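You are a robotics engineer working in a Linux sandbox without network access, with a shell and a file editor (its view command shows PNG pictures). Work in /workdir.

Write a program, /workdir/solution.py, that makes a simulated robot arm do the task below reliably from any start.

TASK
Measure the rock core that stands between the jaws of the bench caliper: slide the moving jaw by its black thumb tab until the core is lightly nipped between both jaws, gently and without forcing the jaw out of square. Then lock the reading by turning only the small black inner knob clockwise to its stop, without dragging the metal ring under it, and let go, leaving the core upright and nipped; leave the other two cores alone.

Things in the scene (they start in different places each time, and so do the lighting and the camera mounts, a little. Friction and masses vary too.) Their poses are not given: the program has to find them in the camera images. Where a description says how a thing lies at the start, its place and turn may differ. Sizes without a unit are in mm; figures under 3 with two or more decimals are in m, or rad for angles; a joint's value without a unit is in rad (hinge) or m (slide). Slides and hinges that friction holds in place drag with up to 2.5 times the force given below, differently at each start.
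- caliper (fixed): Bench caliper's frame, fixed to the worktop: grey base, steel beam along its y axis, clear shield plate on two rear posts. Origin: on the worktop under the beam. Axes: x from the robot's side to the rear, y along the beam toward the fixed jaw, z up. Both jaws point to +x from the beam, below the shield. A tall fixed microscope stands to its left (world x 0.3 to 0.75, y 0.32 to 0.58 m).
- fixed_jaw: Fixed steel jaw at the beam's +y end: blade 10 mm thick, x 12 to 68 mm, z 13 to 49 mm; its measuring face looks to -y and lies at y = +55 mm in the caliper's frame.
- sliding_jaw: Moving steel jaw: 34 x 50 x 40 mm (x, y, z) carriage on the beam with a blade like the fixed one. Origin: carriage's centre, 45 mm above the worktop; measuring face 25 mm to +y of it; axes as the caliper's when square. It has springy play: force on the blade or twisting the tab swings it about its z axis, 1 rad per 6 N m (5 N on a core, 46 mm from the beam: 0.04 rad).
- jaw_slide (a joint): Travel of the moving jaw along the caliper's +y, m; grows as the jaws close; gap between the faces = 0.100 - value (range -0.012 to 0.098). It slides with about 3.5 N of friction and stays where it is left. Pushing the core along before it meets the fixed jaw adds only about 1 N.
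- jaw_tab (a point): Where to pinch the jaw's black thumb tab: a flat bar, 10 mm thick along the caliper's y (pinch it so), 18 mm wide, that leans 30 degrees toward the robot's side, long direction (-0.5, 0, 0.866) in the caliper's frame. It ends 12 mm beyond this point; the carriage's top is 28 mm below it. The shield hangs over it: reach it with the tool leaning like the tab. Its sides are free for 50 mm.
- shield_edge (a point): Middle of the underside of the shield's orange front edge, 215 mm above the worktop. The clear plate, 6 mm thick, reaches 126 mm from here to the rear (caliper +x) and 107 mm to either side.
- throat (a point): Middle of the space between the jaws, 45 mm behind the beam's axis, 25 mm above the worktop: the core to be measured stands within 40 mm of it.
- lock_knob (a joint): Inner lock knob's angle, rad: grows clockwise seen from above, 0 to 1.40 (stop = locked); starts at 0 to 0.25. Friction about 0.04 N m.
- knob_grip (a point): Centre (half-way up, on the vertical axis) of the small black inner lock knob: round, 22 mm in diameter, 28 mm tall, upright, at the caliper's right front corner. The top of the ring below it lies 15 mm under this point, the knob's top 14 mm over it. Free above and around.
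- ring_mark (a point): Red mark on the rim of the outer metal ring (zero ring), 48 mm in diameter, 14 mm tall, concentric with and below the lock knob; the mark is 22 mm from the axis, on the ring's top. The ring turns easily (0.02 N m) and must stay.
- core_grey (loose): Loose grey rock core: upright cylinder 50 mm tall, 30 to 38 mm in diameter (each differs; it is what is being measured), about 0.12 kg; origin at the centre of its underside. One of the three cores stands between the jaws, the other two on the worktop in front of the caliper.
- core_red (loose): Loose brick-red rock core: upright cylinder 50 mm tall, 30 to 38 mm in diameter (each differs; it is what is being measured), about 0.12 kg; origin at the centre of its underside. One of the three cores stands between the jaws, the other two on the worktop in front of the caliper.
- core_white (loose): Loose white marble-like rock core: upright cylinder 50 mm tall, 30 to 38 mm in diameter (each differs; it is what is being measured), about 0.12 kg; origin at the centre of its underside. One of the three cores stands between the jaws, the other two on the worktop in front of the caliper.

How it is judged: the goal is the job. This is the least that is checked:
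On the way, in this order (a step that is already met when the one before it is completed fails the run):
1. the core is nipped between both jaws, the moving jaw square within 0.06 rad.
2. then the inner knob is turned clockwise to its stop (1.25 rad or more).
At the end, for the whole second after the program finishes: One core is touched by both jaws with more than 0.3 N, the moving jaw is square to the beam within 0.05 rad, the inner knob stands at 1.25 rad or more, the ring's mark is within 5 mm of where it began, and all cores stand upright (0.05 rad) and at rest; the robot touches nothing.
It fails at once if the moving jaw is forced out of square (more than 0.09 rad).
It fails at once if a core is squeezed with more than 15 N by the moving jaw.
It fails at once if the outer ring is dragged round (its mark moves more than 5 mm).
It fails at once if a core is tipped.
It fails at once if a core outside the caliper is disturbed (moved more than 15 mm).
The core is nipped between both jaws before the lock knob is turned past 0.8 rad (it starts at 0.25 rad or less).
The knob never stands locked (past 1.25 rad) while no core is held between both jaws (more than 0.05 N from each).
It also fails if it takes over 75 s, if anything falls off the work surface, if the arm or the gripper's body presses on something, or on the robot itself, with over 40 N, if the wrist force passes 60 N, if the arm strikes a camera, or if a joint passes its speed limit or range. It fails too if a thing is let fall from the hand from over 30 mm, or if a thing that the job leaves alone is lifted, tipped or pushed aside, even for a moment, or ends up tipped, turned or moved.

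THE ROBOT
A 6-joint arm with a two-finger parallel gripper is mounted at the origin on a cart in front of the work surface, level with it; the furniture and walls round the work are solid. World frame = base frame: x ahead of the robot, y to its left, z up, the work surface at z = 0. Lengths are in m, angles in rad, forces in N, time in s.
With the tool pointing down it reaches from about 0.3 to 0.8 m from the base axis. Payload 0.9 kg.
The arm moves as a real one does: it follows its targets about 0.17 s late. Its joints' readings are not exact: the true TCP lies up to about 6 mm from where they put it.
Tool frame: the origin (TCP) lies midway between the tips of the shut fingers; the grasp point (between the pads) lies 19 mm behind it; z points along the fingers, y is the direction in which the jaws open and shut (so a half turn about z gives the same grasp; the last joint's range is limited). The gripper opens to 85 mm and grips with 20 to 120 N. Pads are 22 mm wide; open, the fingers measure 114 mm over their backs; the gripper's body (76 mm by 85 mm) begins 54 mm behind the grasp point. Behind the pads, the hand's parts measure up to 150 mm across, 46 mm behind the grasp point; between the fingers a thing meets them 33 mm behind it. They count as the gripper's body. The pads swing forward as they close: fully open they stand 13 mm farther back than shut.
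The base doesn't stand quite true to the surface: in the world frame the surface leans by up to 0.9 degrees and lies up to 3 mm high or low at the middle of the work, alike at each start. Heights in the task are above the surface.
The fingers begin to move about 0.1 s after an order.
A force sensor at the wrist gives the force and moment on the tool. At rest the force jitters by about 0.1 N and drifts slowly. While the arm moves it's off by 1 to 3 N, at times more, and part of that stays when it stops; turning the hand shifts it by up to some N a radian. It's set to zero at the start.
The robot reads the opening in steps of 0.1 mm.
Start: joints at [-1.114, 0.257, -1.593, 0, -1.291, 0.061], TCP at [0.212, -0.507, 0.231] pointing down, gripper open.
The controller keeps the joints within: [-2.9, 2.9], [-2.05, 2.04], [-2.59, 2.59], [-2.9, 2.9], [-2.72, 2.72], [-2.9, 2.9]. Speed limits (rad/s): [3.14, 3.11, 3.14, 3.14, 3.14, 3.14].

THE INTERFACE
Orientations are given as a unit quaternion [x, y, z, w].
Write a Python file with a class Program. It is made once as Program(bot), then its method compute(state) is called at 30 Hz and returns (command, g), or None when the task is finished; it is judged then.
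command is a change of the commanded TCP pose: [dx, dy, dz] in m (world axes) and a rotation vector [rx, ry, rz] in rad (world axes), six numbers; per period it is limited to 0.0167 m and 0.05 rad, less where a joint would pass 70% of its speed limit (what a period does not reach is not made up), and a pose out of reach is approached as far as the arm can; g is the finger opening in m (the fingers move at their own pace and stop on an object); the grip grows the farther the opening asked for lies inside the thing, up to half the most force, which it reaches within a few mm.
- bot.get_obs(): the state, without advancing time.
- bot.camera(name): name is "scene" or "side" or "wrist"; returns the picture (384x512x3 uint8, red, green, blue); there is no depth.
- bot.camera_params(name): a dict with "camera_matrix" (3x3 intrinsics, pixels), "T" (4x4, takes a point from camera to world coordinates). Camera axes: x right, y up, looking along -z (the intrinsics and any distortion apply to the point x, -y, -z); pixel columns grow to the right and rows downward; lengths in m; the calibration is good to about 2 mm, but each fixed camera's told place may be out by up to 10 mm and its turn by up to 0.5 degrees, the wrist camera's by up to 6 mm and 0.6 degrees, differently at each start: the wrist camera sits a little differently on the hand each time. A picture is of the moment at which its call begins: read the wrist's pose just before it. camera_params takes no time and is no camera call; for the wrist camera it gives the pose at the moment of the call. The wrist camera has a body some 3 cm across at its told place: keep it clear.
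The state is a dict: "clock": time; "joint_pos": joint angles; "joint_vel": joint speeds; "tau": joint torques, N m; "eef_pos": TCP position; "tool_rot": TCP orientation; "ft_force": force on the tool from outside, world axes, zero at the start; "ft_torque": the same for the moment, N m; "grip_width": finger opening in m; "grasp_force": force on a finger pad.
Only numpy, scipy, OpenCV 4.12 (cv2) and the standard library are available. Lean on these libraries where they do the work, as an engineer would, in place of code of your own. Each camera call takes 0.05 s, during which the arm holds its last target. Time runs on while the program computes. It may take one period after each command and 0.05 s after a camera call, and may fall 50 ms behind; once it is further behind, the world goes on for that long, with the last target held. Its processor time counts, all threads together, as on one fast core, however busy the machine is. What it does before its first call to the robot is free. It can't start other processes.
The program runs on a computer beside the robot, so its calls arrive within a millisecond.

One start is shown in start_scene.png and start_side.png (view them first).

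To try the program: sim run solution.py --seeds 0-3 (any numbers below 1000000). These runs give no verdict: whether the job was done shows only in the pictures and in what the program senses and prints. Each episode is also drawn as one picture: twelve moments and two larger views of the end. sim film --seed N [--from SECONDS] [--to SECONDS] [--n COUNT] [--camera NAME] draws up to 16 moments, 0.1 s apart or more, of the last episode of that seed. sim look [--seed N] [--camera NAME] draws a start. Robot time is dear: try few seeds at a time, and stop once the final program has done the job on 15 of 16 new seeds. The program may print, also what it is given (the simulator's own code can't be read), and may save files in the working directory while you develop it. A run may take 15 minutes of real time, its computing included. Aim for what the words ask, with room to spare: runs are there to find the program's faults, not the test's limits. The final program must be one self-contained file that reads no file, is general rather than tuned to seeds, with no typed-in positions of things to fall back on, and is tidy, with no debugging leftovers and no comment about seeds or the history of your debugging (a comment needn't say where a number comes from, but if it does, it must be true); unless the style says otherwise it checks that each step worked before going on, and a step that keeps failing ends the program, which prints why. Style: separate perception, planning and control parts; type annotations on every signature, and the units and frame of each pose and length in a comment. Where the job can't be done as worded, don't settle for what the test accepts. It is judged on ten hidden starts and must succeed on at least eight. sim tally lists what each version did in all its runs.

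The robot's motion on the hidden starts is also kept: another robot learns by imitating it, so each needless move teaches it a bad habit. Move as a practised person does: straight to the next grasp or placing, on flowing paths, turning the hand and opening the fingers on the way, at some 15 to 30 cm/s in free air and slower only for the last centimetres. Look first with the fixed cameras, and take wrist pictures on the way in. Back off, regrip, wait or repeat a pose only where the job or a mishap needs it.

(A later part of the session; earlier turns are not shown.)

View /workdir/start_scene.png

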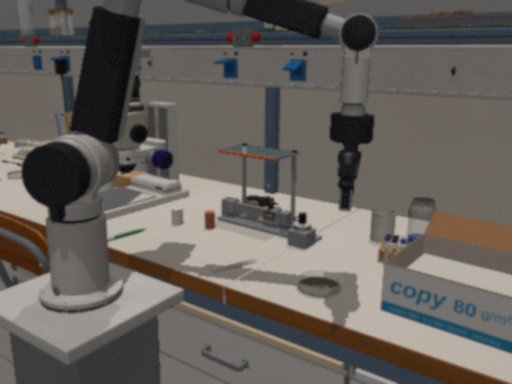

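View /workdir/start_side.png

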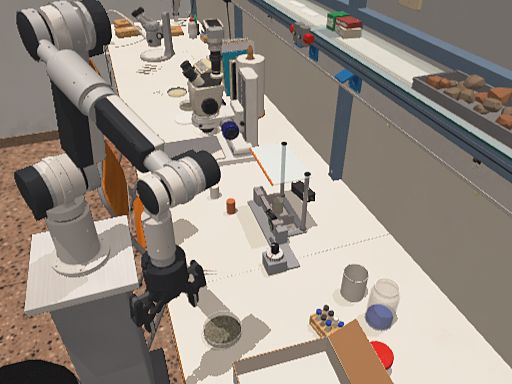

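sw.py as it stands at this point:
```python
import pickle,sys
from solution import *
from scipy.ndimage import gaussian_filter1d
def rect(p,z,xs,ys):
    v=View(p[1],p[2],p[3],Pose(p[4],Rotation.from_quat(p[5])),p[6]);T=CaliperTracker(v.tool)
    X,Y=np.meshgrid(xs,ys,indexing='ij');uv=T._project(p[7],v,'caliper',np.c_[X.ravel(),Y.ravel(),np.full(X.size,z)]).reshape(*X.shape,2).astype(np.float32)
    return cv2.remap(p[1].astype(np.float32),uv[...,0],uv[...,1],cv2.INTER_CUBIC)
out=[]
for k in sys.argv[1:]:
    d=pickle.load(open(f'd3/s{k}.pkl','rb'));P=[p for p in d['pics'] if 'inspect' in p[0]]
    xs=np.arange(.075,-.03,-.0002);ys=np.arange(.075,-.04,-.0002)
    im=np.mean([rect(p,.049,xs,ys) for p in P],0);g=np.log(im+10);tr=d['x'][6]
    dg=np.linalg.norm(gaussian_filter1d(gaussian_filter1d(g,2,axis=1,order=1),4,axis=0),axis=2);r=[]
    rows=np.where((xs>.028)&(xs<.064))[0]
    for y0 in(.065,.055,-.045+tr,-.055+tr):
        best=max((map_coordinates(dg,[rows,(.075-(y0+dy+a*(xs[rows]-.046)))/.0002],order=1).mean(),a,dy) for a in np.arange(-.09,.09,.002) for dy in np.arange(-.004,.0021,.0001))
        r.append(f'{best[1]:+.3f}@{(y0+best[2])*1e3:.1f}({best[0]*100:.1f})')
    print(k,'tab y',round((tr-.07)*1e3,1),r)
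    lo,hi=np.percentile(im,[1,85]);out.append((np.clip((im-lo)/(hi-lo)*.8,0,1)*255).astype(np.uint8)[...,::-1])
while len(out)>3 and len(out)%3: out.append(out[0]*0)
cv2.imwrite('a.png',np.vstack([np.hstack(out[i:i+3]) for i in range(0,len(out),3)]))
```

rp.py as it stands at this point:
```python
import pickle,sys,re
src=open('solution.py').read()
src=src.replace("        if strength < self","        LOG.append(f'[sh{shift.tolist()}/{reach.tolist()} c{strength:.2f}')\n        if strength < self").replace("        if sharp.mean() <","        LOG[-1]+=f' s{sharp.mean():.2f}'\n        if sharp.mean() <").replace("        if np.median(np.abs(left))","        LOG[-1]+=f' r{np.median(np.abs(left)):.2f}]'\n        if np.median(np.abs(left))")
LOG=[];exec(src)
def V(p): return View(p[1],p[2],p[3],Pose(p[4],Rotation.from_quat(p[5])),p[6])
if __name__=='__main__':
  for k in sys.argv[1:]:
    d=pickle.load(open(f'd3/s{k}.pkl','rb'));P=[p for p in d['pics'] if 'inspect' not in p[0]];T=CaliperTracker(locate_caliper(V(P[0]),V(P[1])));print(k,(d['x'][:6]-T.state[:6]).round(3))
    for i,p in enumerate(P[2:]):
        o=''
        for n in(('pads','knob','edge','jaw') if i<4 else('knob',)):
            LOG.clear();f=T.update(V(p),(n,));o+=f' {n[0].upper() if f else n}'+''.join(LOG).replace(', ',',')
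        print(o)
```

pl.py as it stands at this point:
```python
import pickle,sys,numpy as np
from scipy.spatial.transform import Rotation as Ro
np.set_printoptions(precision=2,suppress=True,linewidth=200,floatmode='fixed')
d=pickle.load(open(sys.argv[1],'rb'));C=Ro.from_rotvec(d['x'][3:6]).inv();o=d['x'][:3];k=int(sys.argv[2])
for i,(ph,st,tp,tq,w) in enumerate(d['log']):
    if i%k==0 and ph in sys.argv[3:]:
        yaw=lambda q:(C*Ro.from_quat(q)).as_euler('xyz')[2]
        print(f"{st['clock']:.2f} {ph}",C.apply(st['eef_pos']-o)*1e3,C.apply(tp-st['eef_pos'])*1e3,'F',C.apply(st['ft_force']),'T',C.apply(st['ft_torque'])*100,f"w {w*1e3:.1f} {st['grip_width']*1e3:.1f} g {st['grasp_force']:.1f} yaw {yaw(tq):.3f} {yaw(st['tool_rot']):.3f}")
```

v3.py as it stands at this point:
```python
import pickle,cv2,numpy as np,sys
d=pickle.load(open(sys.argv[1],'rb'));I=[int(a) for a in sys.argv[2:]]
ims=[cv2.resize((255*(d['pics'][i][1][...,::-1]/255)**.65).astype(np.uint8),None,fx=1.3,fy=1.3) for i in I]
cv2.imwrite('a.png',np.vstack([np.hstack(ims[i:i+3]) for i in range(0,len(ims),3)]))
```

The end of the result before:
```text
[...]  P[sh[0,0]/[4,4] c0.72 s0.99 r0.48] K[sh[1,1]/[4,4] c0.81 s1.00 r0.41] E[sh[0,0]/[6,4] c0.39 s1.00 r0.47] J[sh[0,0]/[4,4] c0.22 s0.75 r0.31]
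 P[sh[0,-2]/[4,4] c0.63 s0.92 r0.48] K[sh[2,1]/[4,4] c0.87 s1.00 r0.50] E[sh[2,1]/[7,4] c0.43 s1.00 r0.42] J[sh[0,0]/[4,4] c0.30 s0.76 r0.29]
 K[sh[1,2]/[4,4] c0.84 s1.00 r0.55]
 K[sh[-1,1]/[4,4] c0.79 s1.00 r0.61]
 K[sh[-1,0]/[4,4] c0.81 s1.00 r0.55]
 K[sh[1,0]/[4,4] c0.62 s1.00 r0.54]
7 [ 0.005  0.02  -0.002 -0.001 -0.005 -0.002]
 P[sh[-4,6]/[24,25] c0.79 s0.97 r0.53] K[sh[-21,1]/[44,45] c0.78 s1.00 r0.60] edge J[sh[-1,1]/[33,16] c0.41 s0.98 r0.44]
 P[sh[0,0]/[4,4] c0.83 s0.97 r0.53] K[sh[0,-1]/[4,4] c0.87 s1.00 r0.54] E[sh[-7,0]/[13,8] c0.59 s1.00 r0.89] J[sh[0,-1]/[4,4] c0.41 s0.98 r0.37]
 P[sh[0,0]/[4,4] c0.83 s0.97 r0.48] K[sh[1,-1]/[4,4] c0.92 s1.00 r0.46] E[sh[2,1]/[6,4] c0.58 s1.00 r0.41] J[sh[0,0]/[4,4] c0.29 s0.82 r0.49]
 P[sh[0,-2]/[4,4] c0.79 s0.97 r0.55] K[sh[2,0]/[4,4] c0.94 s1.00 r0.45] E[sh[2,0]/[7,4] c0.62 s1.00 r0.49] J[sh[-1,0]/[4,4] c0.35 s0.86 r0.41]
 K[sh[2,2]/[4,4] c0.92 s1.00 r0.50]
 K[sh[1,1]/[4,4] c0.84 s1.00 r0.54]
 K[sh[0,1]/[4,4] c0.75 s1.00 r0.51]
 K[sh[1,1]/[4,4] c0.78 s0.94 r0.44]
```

```bash
cd /workdir; sim run exp.py --seeds 9-14 | grep -v drawn; python3 sw2.py 8 9 10 11 12 13; python3 sw.py 8 9 10 11 12 13 >/dev/null
```

View /workdir/a.png

```text
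seed 9: ran (17.85 s)
  peaks (forces smoothed over 0.04 s; joint_speed as a share of its limit): {'wrist_N': 26.45, 'joint_speed': 0.36}
  printed:
    Core nipped and knob locked at 1.40 rad.
    t=12.9 jkp ejkp ejkp ejkp k k k k [0.5832, -0.0542, -0.0006, -0.0047, -0.007, 0.1307, 0.0647, -0.0022, 0.001, -0.0003, -0.0002, 0.0033, -0.0017]
    log 10
seed 10: ran (17.95 s)
  peaks (forces smoothed over 0.04 s; joint_speed as a share of its limit): {'wrist_N': 28.64, 'joint_speed': 0.36}
  printed:
    Core nipped and knob locked at 1.40 rad.
    t=13.0 ejkp ejkp ejkp ejkp k k k k [0.5761, -0.1429, -0.0, -0.0012, -0.0053, -0.1161, 0.0672, 0.0034, 0.0032, 0.0033, -0.001, -0.0, -0.0028]
    log 9
seed 11: ran (18.98 s)
  peaks (forces smoothed over 0.04 s; joint_speed as a share of its limit): {'wrist_N': 28.38, 'joint_speed': 0.37}
  printed:
    Core nipped and knob locked at 1.39 rad.
    t=14.1 jkp ejkp ejkp jkp k k k k [0.6003, -0.1109, -0.0019, -0.0192, 0.0006, -0.1734, 0.0721, -0.0008, 0.004, 0.0028, 0.0022, 0.0079, 0.0007]
    log 11
seed 12: ran (18.68 s)
  peaks (forces smoothed over 0.04 s; joint_speed as a share of its limit): {'wrist_N': 13.27, 'joint_speed': 0.51}
  printed:
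    Core nipped and knob locked at 1.42 rad.
    t=13.8 jkp ejkp ejkp ejkp k k k k [0.5337, 0.1283, -0.0014, 0.0025, -0.0088, -0.1089, 0.0643, -0.0002, -0.0003, -0.0045, -0.0007, -0.0013, 0.0]
    log 8
seed 13: ran (17.25 s)
  peaks (forces smoothed over 0.04 s; joint_speed as a share of its limit): {'wrist_N': 27.31, 'joint_speed': 0.36}
  printed:
    Core nipped and knob locked at 1.40 rad.
    t=12.3 jkp ejkp ejkp ejkp k k k k [0.6267, -0.0954, 0.0007, -0.0015, -0.0106, -0.0765, 0.064, -0.0026, 0.0018, -0.0018, -0.0026, 0.0055, -0.0003]
    log 12
seed 14: ran (18.68 s)
  peaks (forces smoothed over 0.04 s; joint_speed as a share of its limit): {'wrist_N': 25.06, 'joint_speed': 0.36}
  printed:
    Core nipped and knob locked at 1.40 rad.
    t=13.8 jkp ejkp ejkp ejkp k k k k [0.5669, -0.0679, 0.0004, 0.0002, -0.0051, 0.1662, 0.0685, -0.0018, 0.0031, 0.0008, 0.0011, -0.0002, -0.0015]
    log 13
6 run
8 rear -0.030 disp -0.008 base 0 drag 9.3 end 12.2 max 12.2 gap 35.7 slide [-9. -2. 10.] 11 turn [-4. -5.  8.] Tz 0.08 0.37 grip 12 15
9 rear -0.033 disp -0.029 base 0 drag 5.7 end 10.0 max 10.0 gap 33.3 slide [-21.  -3.  22.] 17 turn [-4. -1.  6.] Tz 0.09 0.32 grip 12 15
10 rear -0.003 disp -0.008 base 0 drag 6.3 end 10.2 max 10.2 gap 36.8 slide [-20.  -4.  19.] 16 turn [ 0. 15. 18.] Tz 0.08 0.37 grip 12 15
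11 rear -0.052 disp -0.008 base 0 drag 9.5 end 12.7 max 12.7 gap 27.5 slide [-19.  -8.  22.] 24 turn [-2. 18. 22.] Tz 0.05 0.29 grip 12 15
12 rear -0.026 disp -0.014 base 0 drag 5.0 end 9.5 max 9.5 gap 36.6 slide [-19.  -4.  21.] 19 turn [-1. 10. 11.] Tz 0.06 0.28 grip 11 14
13 rear -0.019 disp -0.006 base 0 drag 8.8 end 11.9 max 11.9 gap 32.9 slide [-19.  -6.  17.] 15 turn [-1.  9.  9.] Tz 0.10 0.35 grip 12 15
```

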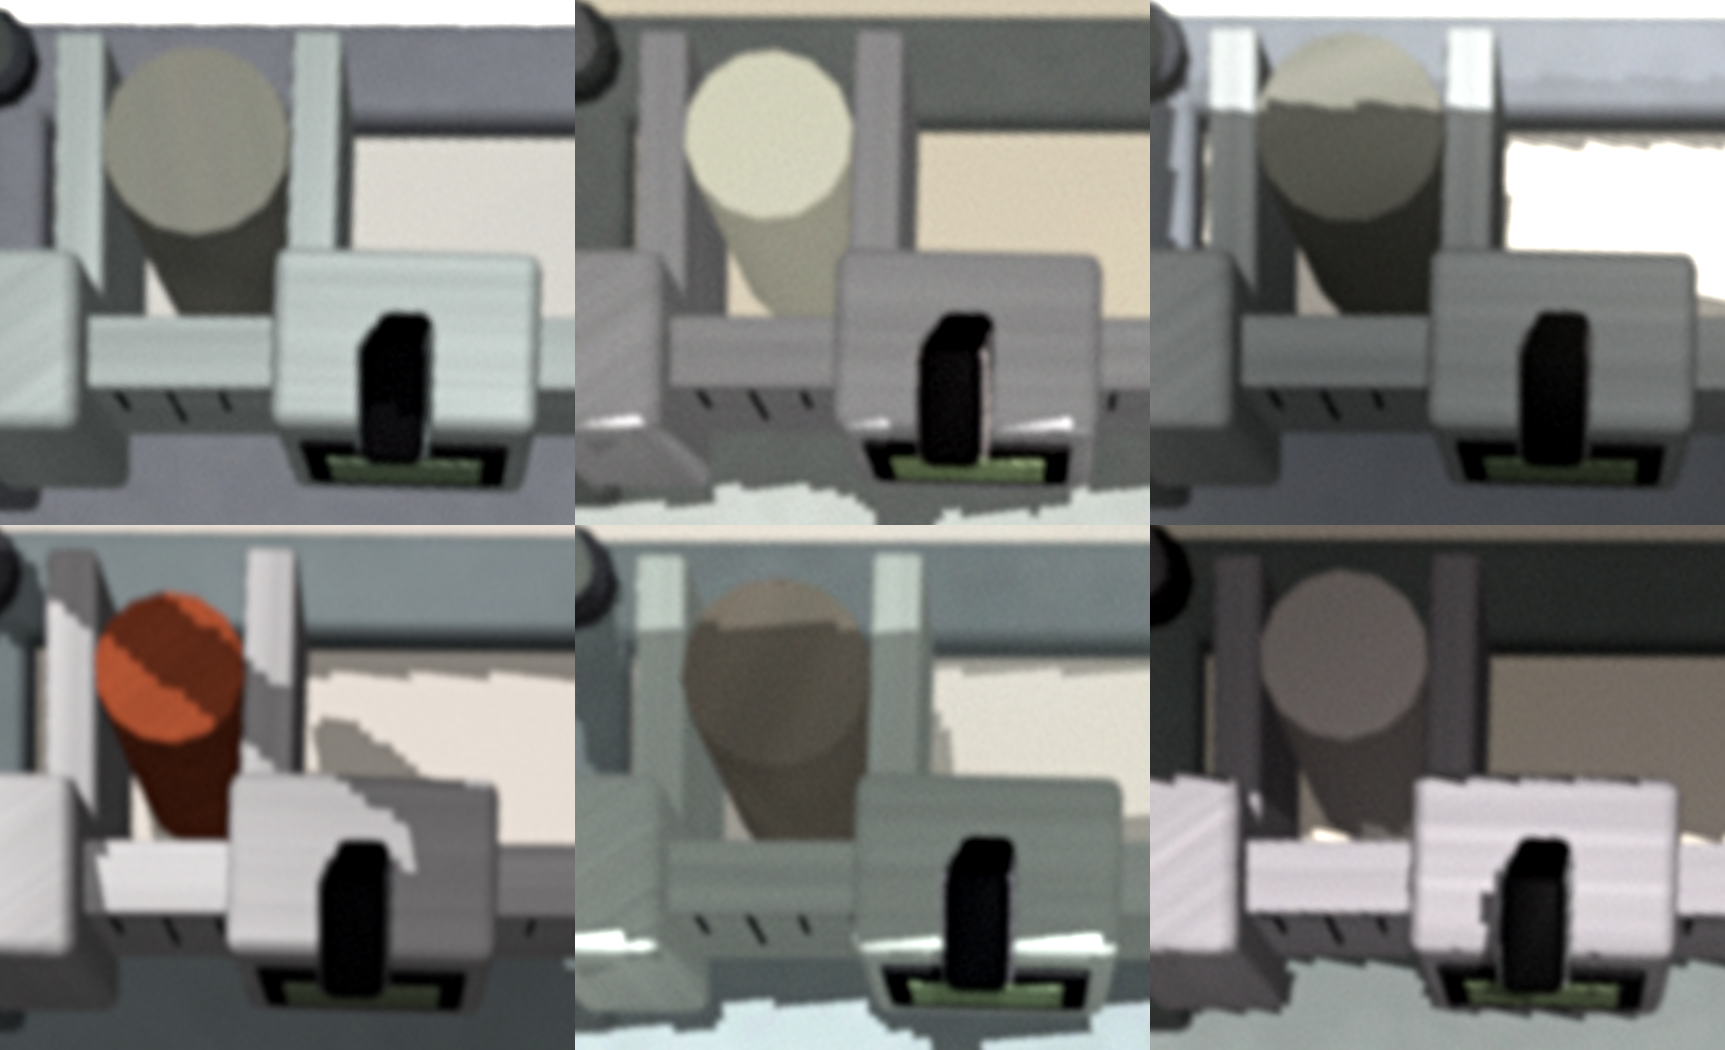

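```bash
cd /workdir; python3 rp.py 11 10; python3 - <<'E'
import pickle,numpy as np
np.set_printoptions(precision=4,suppress=True,linewidth=170)
for k in (11,10):
    d=pickle.load(open(f'd3/s{k}.pkl','rb'))
    for p in d['pics']:
        if p[7] is not None: print(k,p[0],p[7][:7])
E
python3 pl.py d3/s10.pkl 3 pinch slide_jaw let_go | head -48 | cut -c1-170; python3 v3.py d3/s11.pkl 2 3 4 5 7 8
```

View /workdir/a.png

```text
11 [ 0.017  0.002 -0.002 -0.016 -0.001 -0.005]
 P[sh[5,10]/[24,25] c0.75 s0.96 r0.41] K[sh[-11,-11]/[44,45] c0.47 s0.70 r0.49] edge J[sh[-6,0]/[33,17] c0.32 s0.85 r0.27]
 P[sh[0,0]/[4,4] c0.73 s0.96 r0.54] K[sh[-1,-2]/[5,4] c0.36 s0.78 r0.69] E[sh[-14,1]/[14,8] c0.35 s0.62 r0.54] J[sh[-2,0]/[4,4] c0.22 s0.67 r0.79]
 P[sh[0,1]/[4,4] c0.77 s0.96 r0.49] K[sh[0,-2]/[4,4] c0.55 s0.92 r0.70] E[sh[-2,3]/[9,5] c0.48 s1.00 r0.73] J[sh[-2,0]/[4,4] c0.24 s0.64 r0.66]
 P[sh[0,1]/[4,4] c0.75 s0.91 r0.44] K[sh[-1,-2]/[4,4] c0.66 s0.95 r1.15] edge[sh[5,4]/[7,4] c0.51 s1.00 r1.60] J[sh[-1,0]/[4,4] c0.39 s0.78 r0.78]
 K[sh[4,3]/[4,4] c0.70 s0.95 r0.68]
 K[sh[2,0]/[4,4] c0.60 s0.94 r0.96]
 K[sh[1,0]/[4,4] c0.60 s0.97 r0.88]
 K[sh[1,2]/[4,4] c0.67 s0.97 r0.45]
10 [ 0.006 -0.005  0.001 -0.005 -0.007  0.013]
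 P[sh[6,2]/[24,25] c0.69 s0.99 r0.44] K[sh[2,-11]/[44,45] c0.65 s1.00 r0.62] edge J[sh[-5,3]/[33,17] c0.31 s1.00 r0.30]
 P[sh[0,0]/[4,4] c0.72 s1.00 r0.41] K[sh[1,0]/[4,4] c0.74 s0.97 r0.56] E[sh[-3,3]/[12,8] c0.36 s1.00 r0.51] J[sh[1,-1]/[4,4] c0.27 s0.93 r0.19]
 P[sh[0,0]/[4,4] c0.72 s0.99 r0.48] K[sh[1,1]/[4,4] c0.82 s1.00 r0.45] E[sh[-1,0]/[6,4] c0.41 s1.00 r0.52] J[sh[0,0]/[4,4] c0.22 s0.78 r0.34]
 P[sh[0,-2]/[4,4] c0.63 s0.91 r0.49] K[sh[2,1]/[4,4] c0.87 s1.00 r0.56] E[sh[2,1]/[7,4] c0.43 s1.00 r0.41] J[sh[0,0]/[4,4] c0.29 s0.77 r0.32]
 K[sh[1,2]/[4,4] c0.84 s1.00 r0.53]
 K[sh[-1,1]/[4,4] c0.79 s1.00 r0.72]
 K[sh[-1,0]/[4,4] c0.81 s1.00 r0.57]
 K[sh[1,0]/[4,4] c0.62 s1.00 r0.57]
11 wrist:approach [ 0.6002 -0.1089 -0.001   0.002  -0.0013 -0.1697  0.005 ]
11 wrist:approach [ 0.5999 -0.1078  0.0019 -0.0123 -0.001  -0.1715  0.0028]
11 wrist:approach [ 0.6008 -0.1083  0.0002 -0.0163 -0.0016 -0.1708  0.0039]
11 wrist:approach [ 0.6019 -0.1088 -0.001  -0.0175 -0.0009 -0.1708  0.0046]
11 wrist:approach [ 0.6005 -0.1094  0.0001 -0.0184 -0.0013 -0.1712  0.0714]
11 wrist:approach [ 0.6007 -0.1105 -0.001  -0.0195 -0.0004 -0.1721  0.0717]
11 wrist:approach [ 0.6007 -0.1115 -0.0025 -0.0203  0.0008 -0.1737  0.0722]
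11 wrist:back_off [ 0.6003 -0.1109 -0.0019 -0.0192  0.0006 -0.1734  0.0721]
11 wrist:inspect [ 0.6024 -0.1112 -0.0017 -0.0178 -0.     -0.1749  0.0725]
11 wrist:inspect [ 0.6026 -0.1112 -0.0021 -0.0171 -0.0008 -0.1748  0.0725]
11 wrist:inspect [ 0.6029 -0.1112 -0.0024 -0.0165 -0.0015 -0.1747  0.0725]
10 wrist:approach [ 0.5856 -0.0531 -0.001   0.0022  0.0014  0.1362  0.005 ]
10 wrist:approach [ 0.5857 -0.0538 -0.0009 -0.0048 -0.0055  0.1341  0.0043]
10 wrist:approach [ 0.5857 -0.0544 -0.0017 -0.007  -0.006   0.1321  0.0045]
10 wrist:approach [ 0.5851 -0.055  -0.0013 -0.0055 -0.0075  0.1319  0.0045]
10 wrist:approach [ 0.5843 -0.0554 -0.0011 -0.0059 -0.0074  0.131   0.0648]
10 wrist:approach [ 0.5839 -0.0548 -0.001  -0.0057 -0.0076  0.1308  0.0648]
10 wrist:approach [ 0.5838 -0.0544 -0.0008 -0.0057 -0.0076  0.1308  0.0647]
10 wrist:back_off [ 0.5832 -0.0542 -0.0006 -0.0047 -0.007   0.1307  0.0647]
10 wrist:inspect [ 0.5856 -0.0544  0.0007 -0.0043 -0.0068  0.1286  0.0631]
10 wrist:inspect [ 0.5856 -0.0544  0.0008 -0.0047 -0.007   0.1283  0.0632]
10 wrist:inspect [ 0.5857 -0.0545  0.0006 -0.0054 -0.0072  0.1278  0.0632]
3.40 pinch [-20.65 -66.10  87.97] [ 0.73  0.13 -1.10] F [-0.57  0.68 -0.16] T [ 0.78 35.36 -1.42] w 17.0 18.0 g 0.0 yaw 0.004 0.004
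3.50 pinch [-20.10 -66.23  87.76] [ 0.18  0.26 -0.89] F [-0.63  1.05  0.11] T [ 0.50 35.43 -1.26] w 14.0 17.1 g 0.0 yaw 0.004 0.004
3.60 pinch [-19.86 -66.32  87.82] [-0.06  0.34 -0.95] F [-0.36  1.24  0.25] T [ 1.23 35.29 -1.43] w 11.0 14.1 g 0.0 yaw 0.004 0.004
3.70 pinch [-19.81 -66.29  87.75] [-0.11  0.32 -0.88] F [-1.05  1.85  1.02] T [15.72 33.85  7.20] w 9.5 11.1 g 0.5 yaw 0.004 0.004
3.80 slide_jaw [-19.74 -66.09  87.75] [-0.20  0.17 -0.87] F [-3.64  2.80  4.39] T [23.21 44.66 15.82] w 9.5 9.7 g 11.7 yaw 0.004 0.004
3.90 slide_jaw [-19.74 -66.09  87.75] [-0.22  0.67 -0.82] F [-3.62  2.83  4.24] T [24.11 44.25 15.52] w 9.5 9.7 g 11.7 yaw 0.004 0.004
4.00 slide_jaw [-19.65 -65.94  87.77] [-0.34  1.52 -0.80] F [-4.96  1.15  5.31] T [-13.36  61.72  -8.54] w 9.5 9.7 g 12.0 yaw 0.004 0.005
4.10 slide_jaw [-19.37 -65.74  87.85] [-0.69  2.83 -0.83] F [-9.74 -1.18  6.93] T [-53.69 124.72 -33.99] w 9.5 9.7 g 12.8 yaw 0.004 0.003
4.20 slide_jaw [-18.98 -65.47  87.95] [-1.18  4.56 -0.86] F [-13.88  -2.87   8.87] T [-85.70 168.82 -55.40] w 9.5 9.7 g 14.0 yaw 0.004 0.002
4.30 slide_jaw [-18.60 -64.75  87.91] [-1.72  6.33 -0.72] F [-19.76  -3.50  18.71] T [-92.78 165.14 -61.05] w 9.5 9.7 g 15.6 yaw 0.004 0.002
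4.40 slide_jaw [-18.55 -63.01  87.94] [-1.97  7.59 -0.56] F [-19.03  -3.32  16.80] T [-94.53 164.68 -60.93] w 9.5 9.7 g 15.4 yaw 0.004 0.001
4.50 slide_jaw [-18.65 -60.34  87.94] [-2.05  8.42 -0.41] F [-16.03  -3.48  13.87] T [-95.23 145.64 -61.26] w 9.5 9.7 g 15.0 yaw 0.004 0.001
4.60 slide_jaw [-18.72 -57.07  87.94] [-2.14  9.15 -0.28] F [-13.09  -3.80  11.16] T [-95.91 129.24 -61.69] w 9.5 9.7 g 14.7 yaw 0.004 0.001
4.70 slide_jaw [-18.78 -53.29  87.94] [-2.21  9.87 -0.18] F [-10.64  -4.59   8.44] T [-97.03 112.60 -61.96] w 9.5 9.7 g 14.3 yaw 0.004 0.001
4.80 slide_jaw [-18.82 -49.02  87.93] [-2.29 10.55 -0.10] F [-8.74 -4.17  6.31] T [-97.78  99.21 -62.63] w 9.5 9.7 g 14.1 yaw 0.004 0.000
4.90 slide_jaw [-18.84 -44.29  87.93] [-2.36 10.82 -0.05] F [-6.31 -3.56  5.00] T [-97.89  86.56 -62.87] w 9.5 9.7 g 13.8 yaw 0.004 0.000
5.00 slide_jaw [-18.85 -39.29  87.93] [-2.42 10.81 -0.01] F [-5.20 -4.29  2.58] T [-98.43  74.92 -62.49] w 9.5 9.7 g 13.6 yaw 0.004 0.000
5.10 slide_jaw [-18.84 -34.22  87.93] [-2.48 10.74  0.01] F [-3.46 -4.02  1.90] T [-97.98  65.73 -62.80] w 9.5 9.7 g 13.5 yaw 0.004 0.000
5.20 slide_jaw [-18.83 -29.15  87.93] [-2.55 10.67  0.02] F [-3.21 -4.07  1.07] T [-98.85  57.28 -62.21] w 9.5 9.7 g 13.3 yaw 0.004 0.000
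5.30 slide_jaw [-18.81 -24.08  87.92] [-2.61 10.22  0.03] F [-1.16 -4.52 -1.19] T [-99.57  49.09 -62.10] w 9.5 9.7 g 13.2 yaw 0.004 0.000
5.40 slide_jaw [-18.78 -19.19  87.92] [-2.64  7.89  0.01] F [-0.12 -4.39 -1.37] T [-97.36  41.89 -62.00] w 9.5 9.7 g 13.1 yaw 0.004 0.001
5.50 slide_jaw [-18.75 -15.48  87.93] [-2.67  5.49 -0.01] F [-1.44 -4.23 -1.69] T [-104.81   42.31  -67.71] w 9.5 9.7 g 13.5 yaw 0.004 0.001
5.60 slide_jaw [-18.72 -13.22  87.93] [-2.70  3.90 -0.03] F [-0.49 -4.17 -1.38] T [-102.33   41.37  -67.15] w 9.5 9.7 g 13.5 yaw 0.004 0.001
5.70 slide_jaw [-18.70 -12.00  87.92] [-2.72  3.17 -0.05] F [-0.32 -4.58 -1.77] T [-103.52   39.31  -67.36] w 9.5 9.7 g 13.5 yaw 0.004 0.001
5.80 slide_jaw [-18.70 -11.30  87.92] [-2.72  2.98 -0.06] F [-0.31 -4.53 -1.51] T [-103.56   38.77  -66.86] w 9.5 9.7 g 13.6 yaw 0.004 0.001
5.90 slide_jaw [-18.68 -10.78  87.92] [-2.73  2.95 -0.08] F [-0.63 -4.25 -1.65] T [-103.63   38.40  -66.54] w 9.5 9.7 g 13.6 yaw 0.004 0.001
6.00 slide_jaw [-18.67 -10.27  87.92] [-2.74  2.95 -0.09] F [-0.98 -4.30 -1.13] T [-104.28   38.41  -66.76] w 9.5 9.7 g 13.6 yaw 0.004 0.001
6.10 slide_jaw [-18.67  -9.78  87.92] [-2.75  2.95 -0.11] F [-0.83 -4.21 -1.01] T [-102.98   38.82  -67.65] w 9.5 9.7 g 13.6 yaw 0.004 0.001
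6.20 slide_jaw [-18.66  -9.28  87.91] [-2.76  2.95 -0.12] F [-0.91 -4.18 -1.37] T [-103.21   38.06  -67.21] w 9.5 9.7 g 13.6 yaw 0.004 0.001
6.30 slide_jaw [-18.65  -8.78  87.91] [-2.77  2.95 -0.13] F [-0.86 -4.72 -1.00] T [-104.03   37.71  -66.79] w 9.5 9.7 g 13.6 yaw 0.004 0.001
6.40 slide_jaw [-18.64  -8.28  87.92] [-2.78  2.95 -0.15] F [-0.98 -4.51 -1.17] T [-103.52   37.65  -65.56] w 9.5 9.7 g 13.6 yaw 0.004 0.001
6.50 slide_jaw [-18.63  -7.78  87.91] [-2.79  2.95 -0.16] F [-0.30 -4.31 -0.60] T [-103.69   37.46  -67.50] w 9.5 9.7 g 13.6 yaw 0.004 0.001
6.60 slide_jaw [-18.63  -7.28  87.91] [-2.79  2.95 -0.17] F [-1.01 -4.37 -0.78] T [-103.80   37.25  -66.88] w 9.5 9.7 g 13.6 yaw 0.004 0.001
6.70 slide_jaw [-18.61  -6.87  87.92] [-2.82  3.05 -0.19] F [-1.00 -5.37 -0.71] T [-118.07   43.64  -80.75] w 9.5 9.7 g 14.5 yaw 0.004 0.001
6.80 slide_jaw [-18.61  -6.57  87.93] [-2.82  3.24 -0.20] F [-1.55 -6.06 -0.81] T [-131.14   48.53  -91.04] w 9.5 9.7 g 15.4 yaw 0.004 0.000
6.90 slide_jaw [-18.61  -6.27  87.93] [-2.82  3.45 -0.22] F [-1.71 -6.90 -0.60] T [-144.68   52.42 -101.75] w 9.5 9.7 g 16.3 yaw 0.004 0.000
7.00 slide_jaw [-18.62  -5.97  87.94] [-2.82  3.32 -0.23] F [-2.39 -7.74 -0.72] T [-156.70   56.78 -113.42] w 9.5 9.7 g 17.3 yaw 0.004 -0.000
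7.10 slide_jaw [-18.63  -5.78  87.94] [-2.81  3.12 -0.23] F [-2.05 -8.38 -1.01] T [-164.88   58.99 -119.72] w 9.5 9.7 g 17.9 yaw 0.004 -0.000
7.20 let_go [-18.63  -5.74  87.94] [-2.81  3.08 -0.23] F [-1.96 -8.56 -1.04] T [-166.55   58.14 -121.70] w 40.0 9.7 g 18.0 yaw 0.004 -0.000
7.30 let_go [-18.66  -5.00  87.81] [-2.78  2.34 -0.10] F [-0.72  0.98  0.02] T [ 0.65 34.77 -1.42] w 40.0 18.1 g 0.0 yaw 0.004 0.001
9.85 pinch [ -56.59 -218.48   72.78] [-1.03  0.82 -2.59] F [-0.09  0.74  0.00] T [-0.36  1.12 -1.57] w 29.0 30.0 g 0.0 yaw 0.003 0.003
9.95 pinch [ -56.92 -218.30   71.78] [-0.70  0.64 -1.58] F [-0.13  1.12 -0.49] T [-0.71 -0.31 -1.53] w 26.0 29.1 g 0.0 yaw 0.003 0.003
10.05 pinch [ -57.08 -218.20   71.45] [-0.55  0.55 -1.26] F [-0.63  1.37 -0.39] T [-1.02 -1.01 -0.90] w 23.0 26.1 g 0.0 yaw 0.003 0.003
10.15 pinch [ -57.10 -217.77   71.39] [-0.53  0.11 -1.20] F [-1.33 13.40  9.93] T [233.61  13.22  -1.67] w 21.1 23.2 g 6.0 yaw 0.003 0.003
12.15 let_go [ -58.17 -218.16   71.48] [0.26 1.85 1.31] F [-0.92  2.87  8.25] T [39.83 19.90 35.64] w 40.0 21.4 g 14.7 yaw -1.380 -1.361
```

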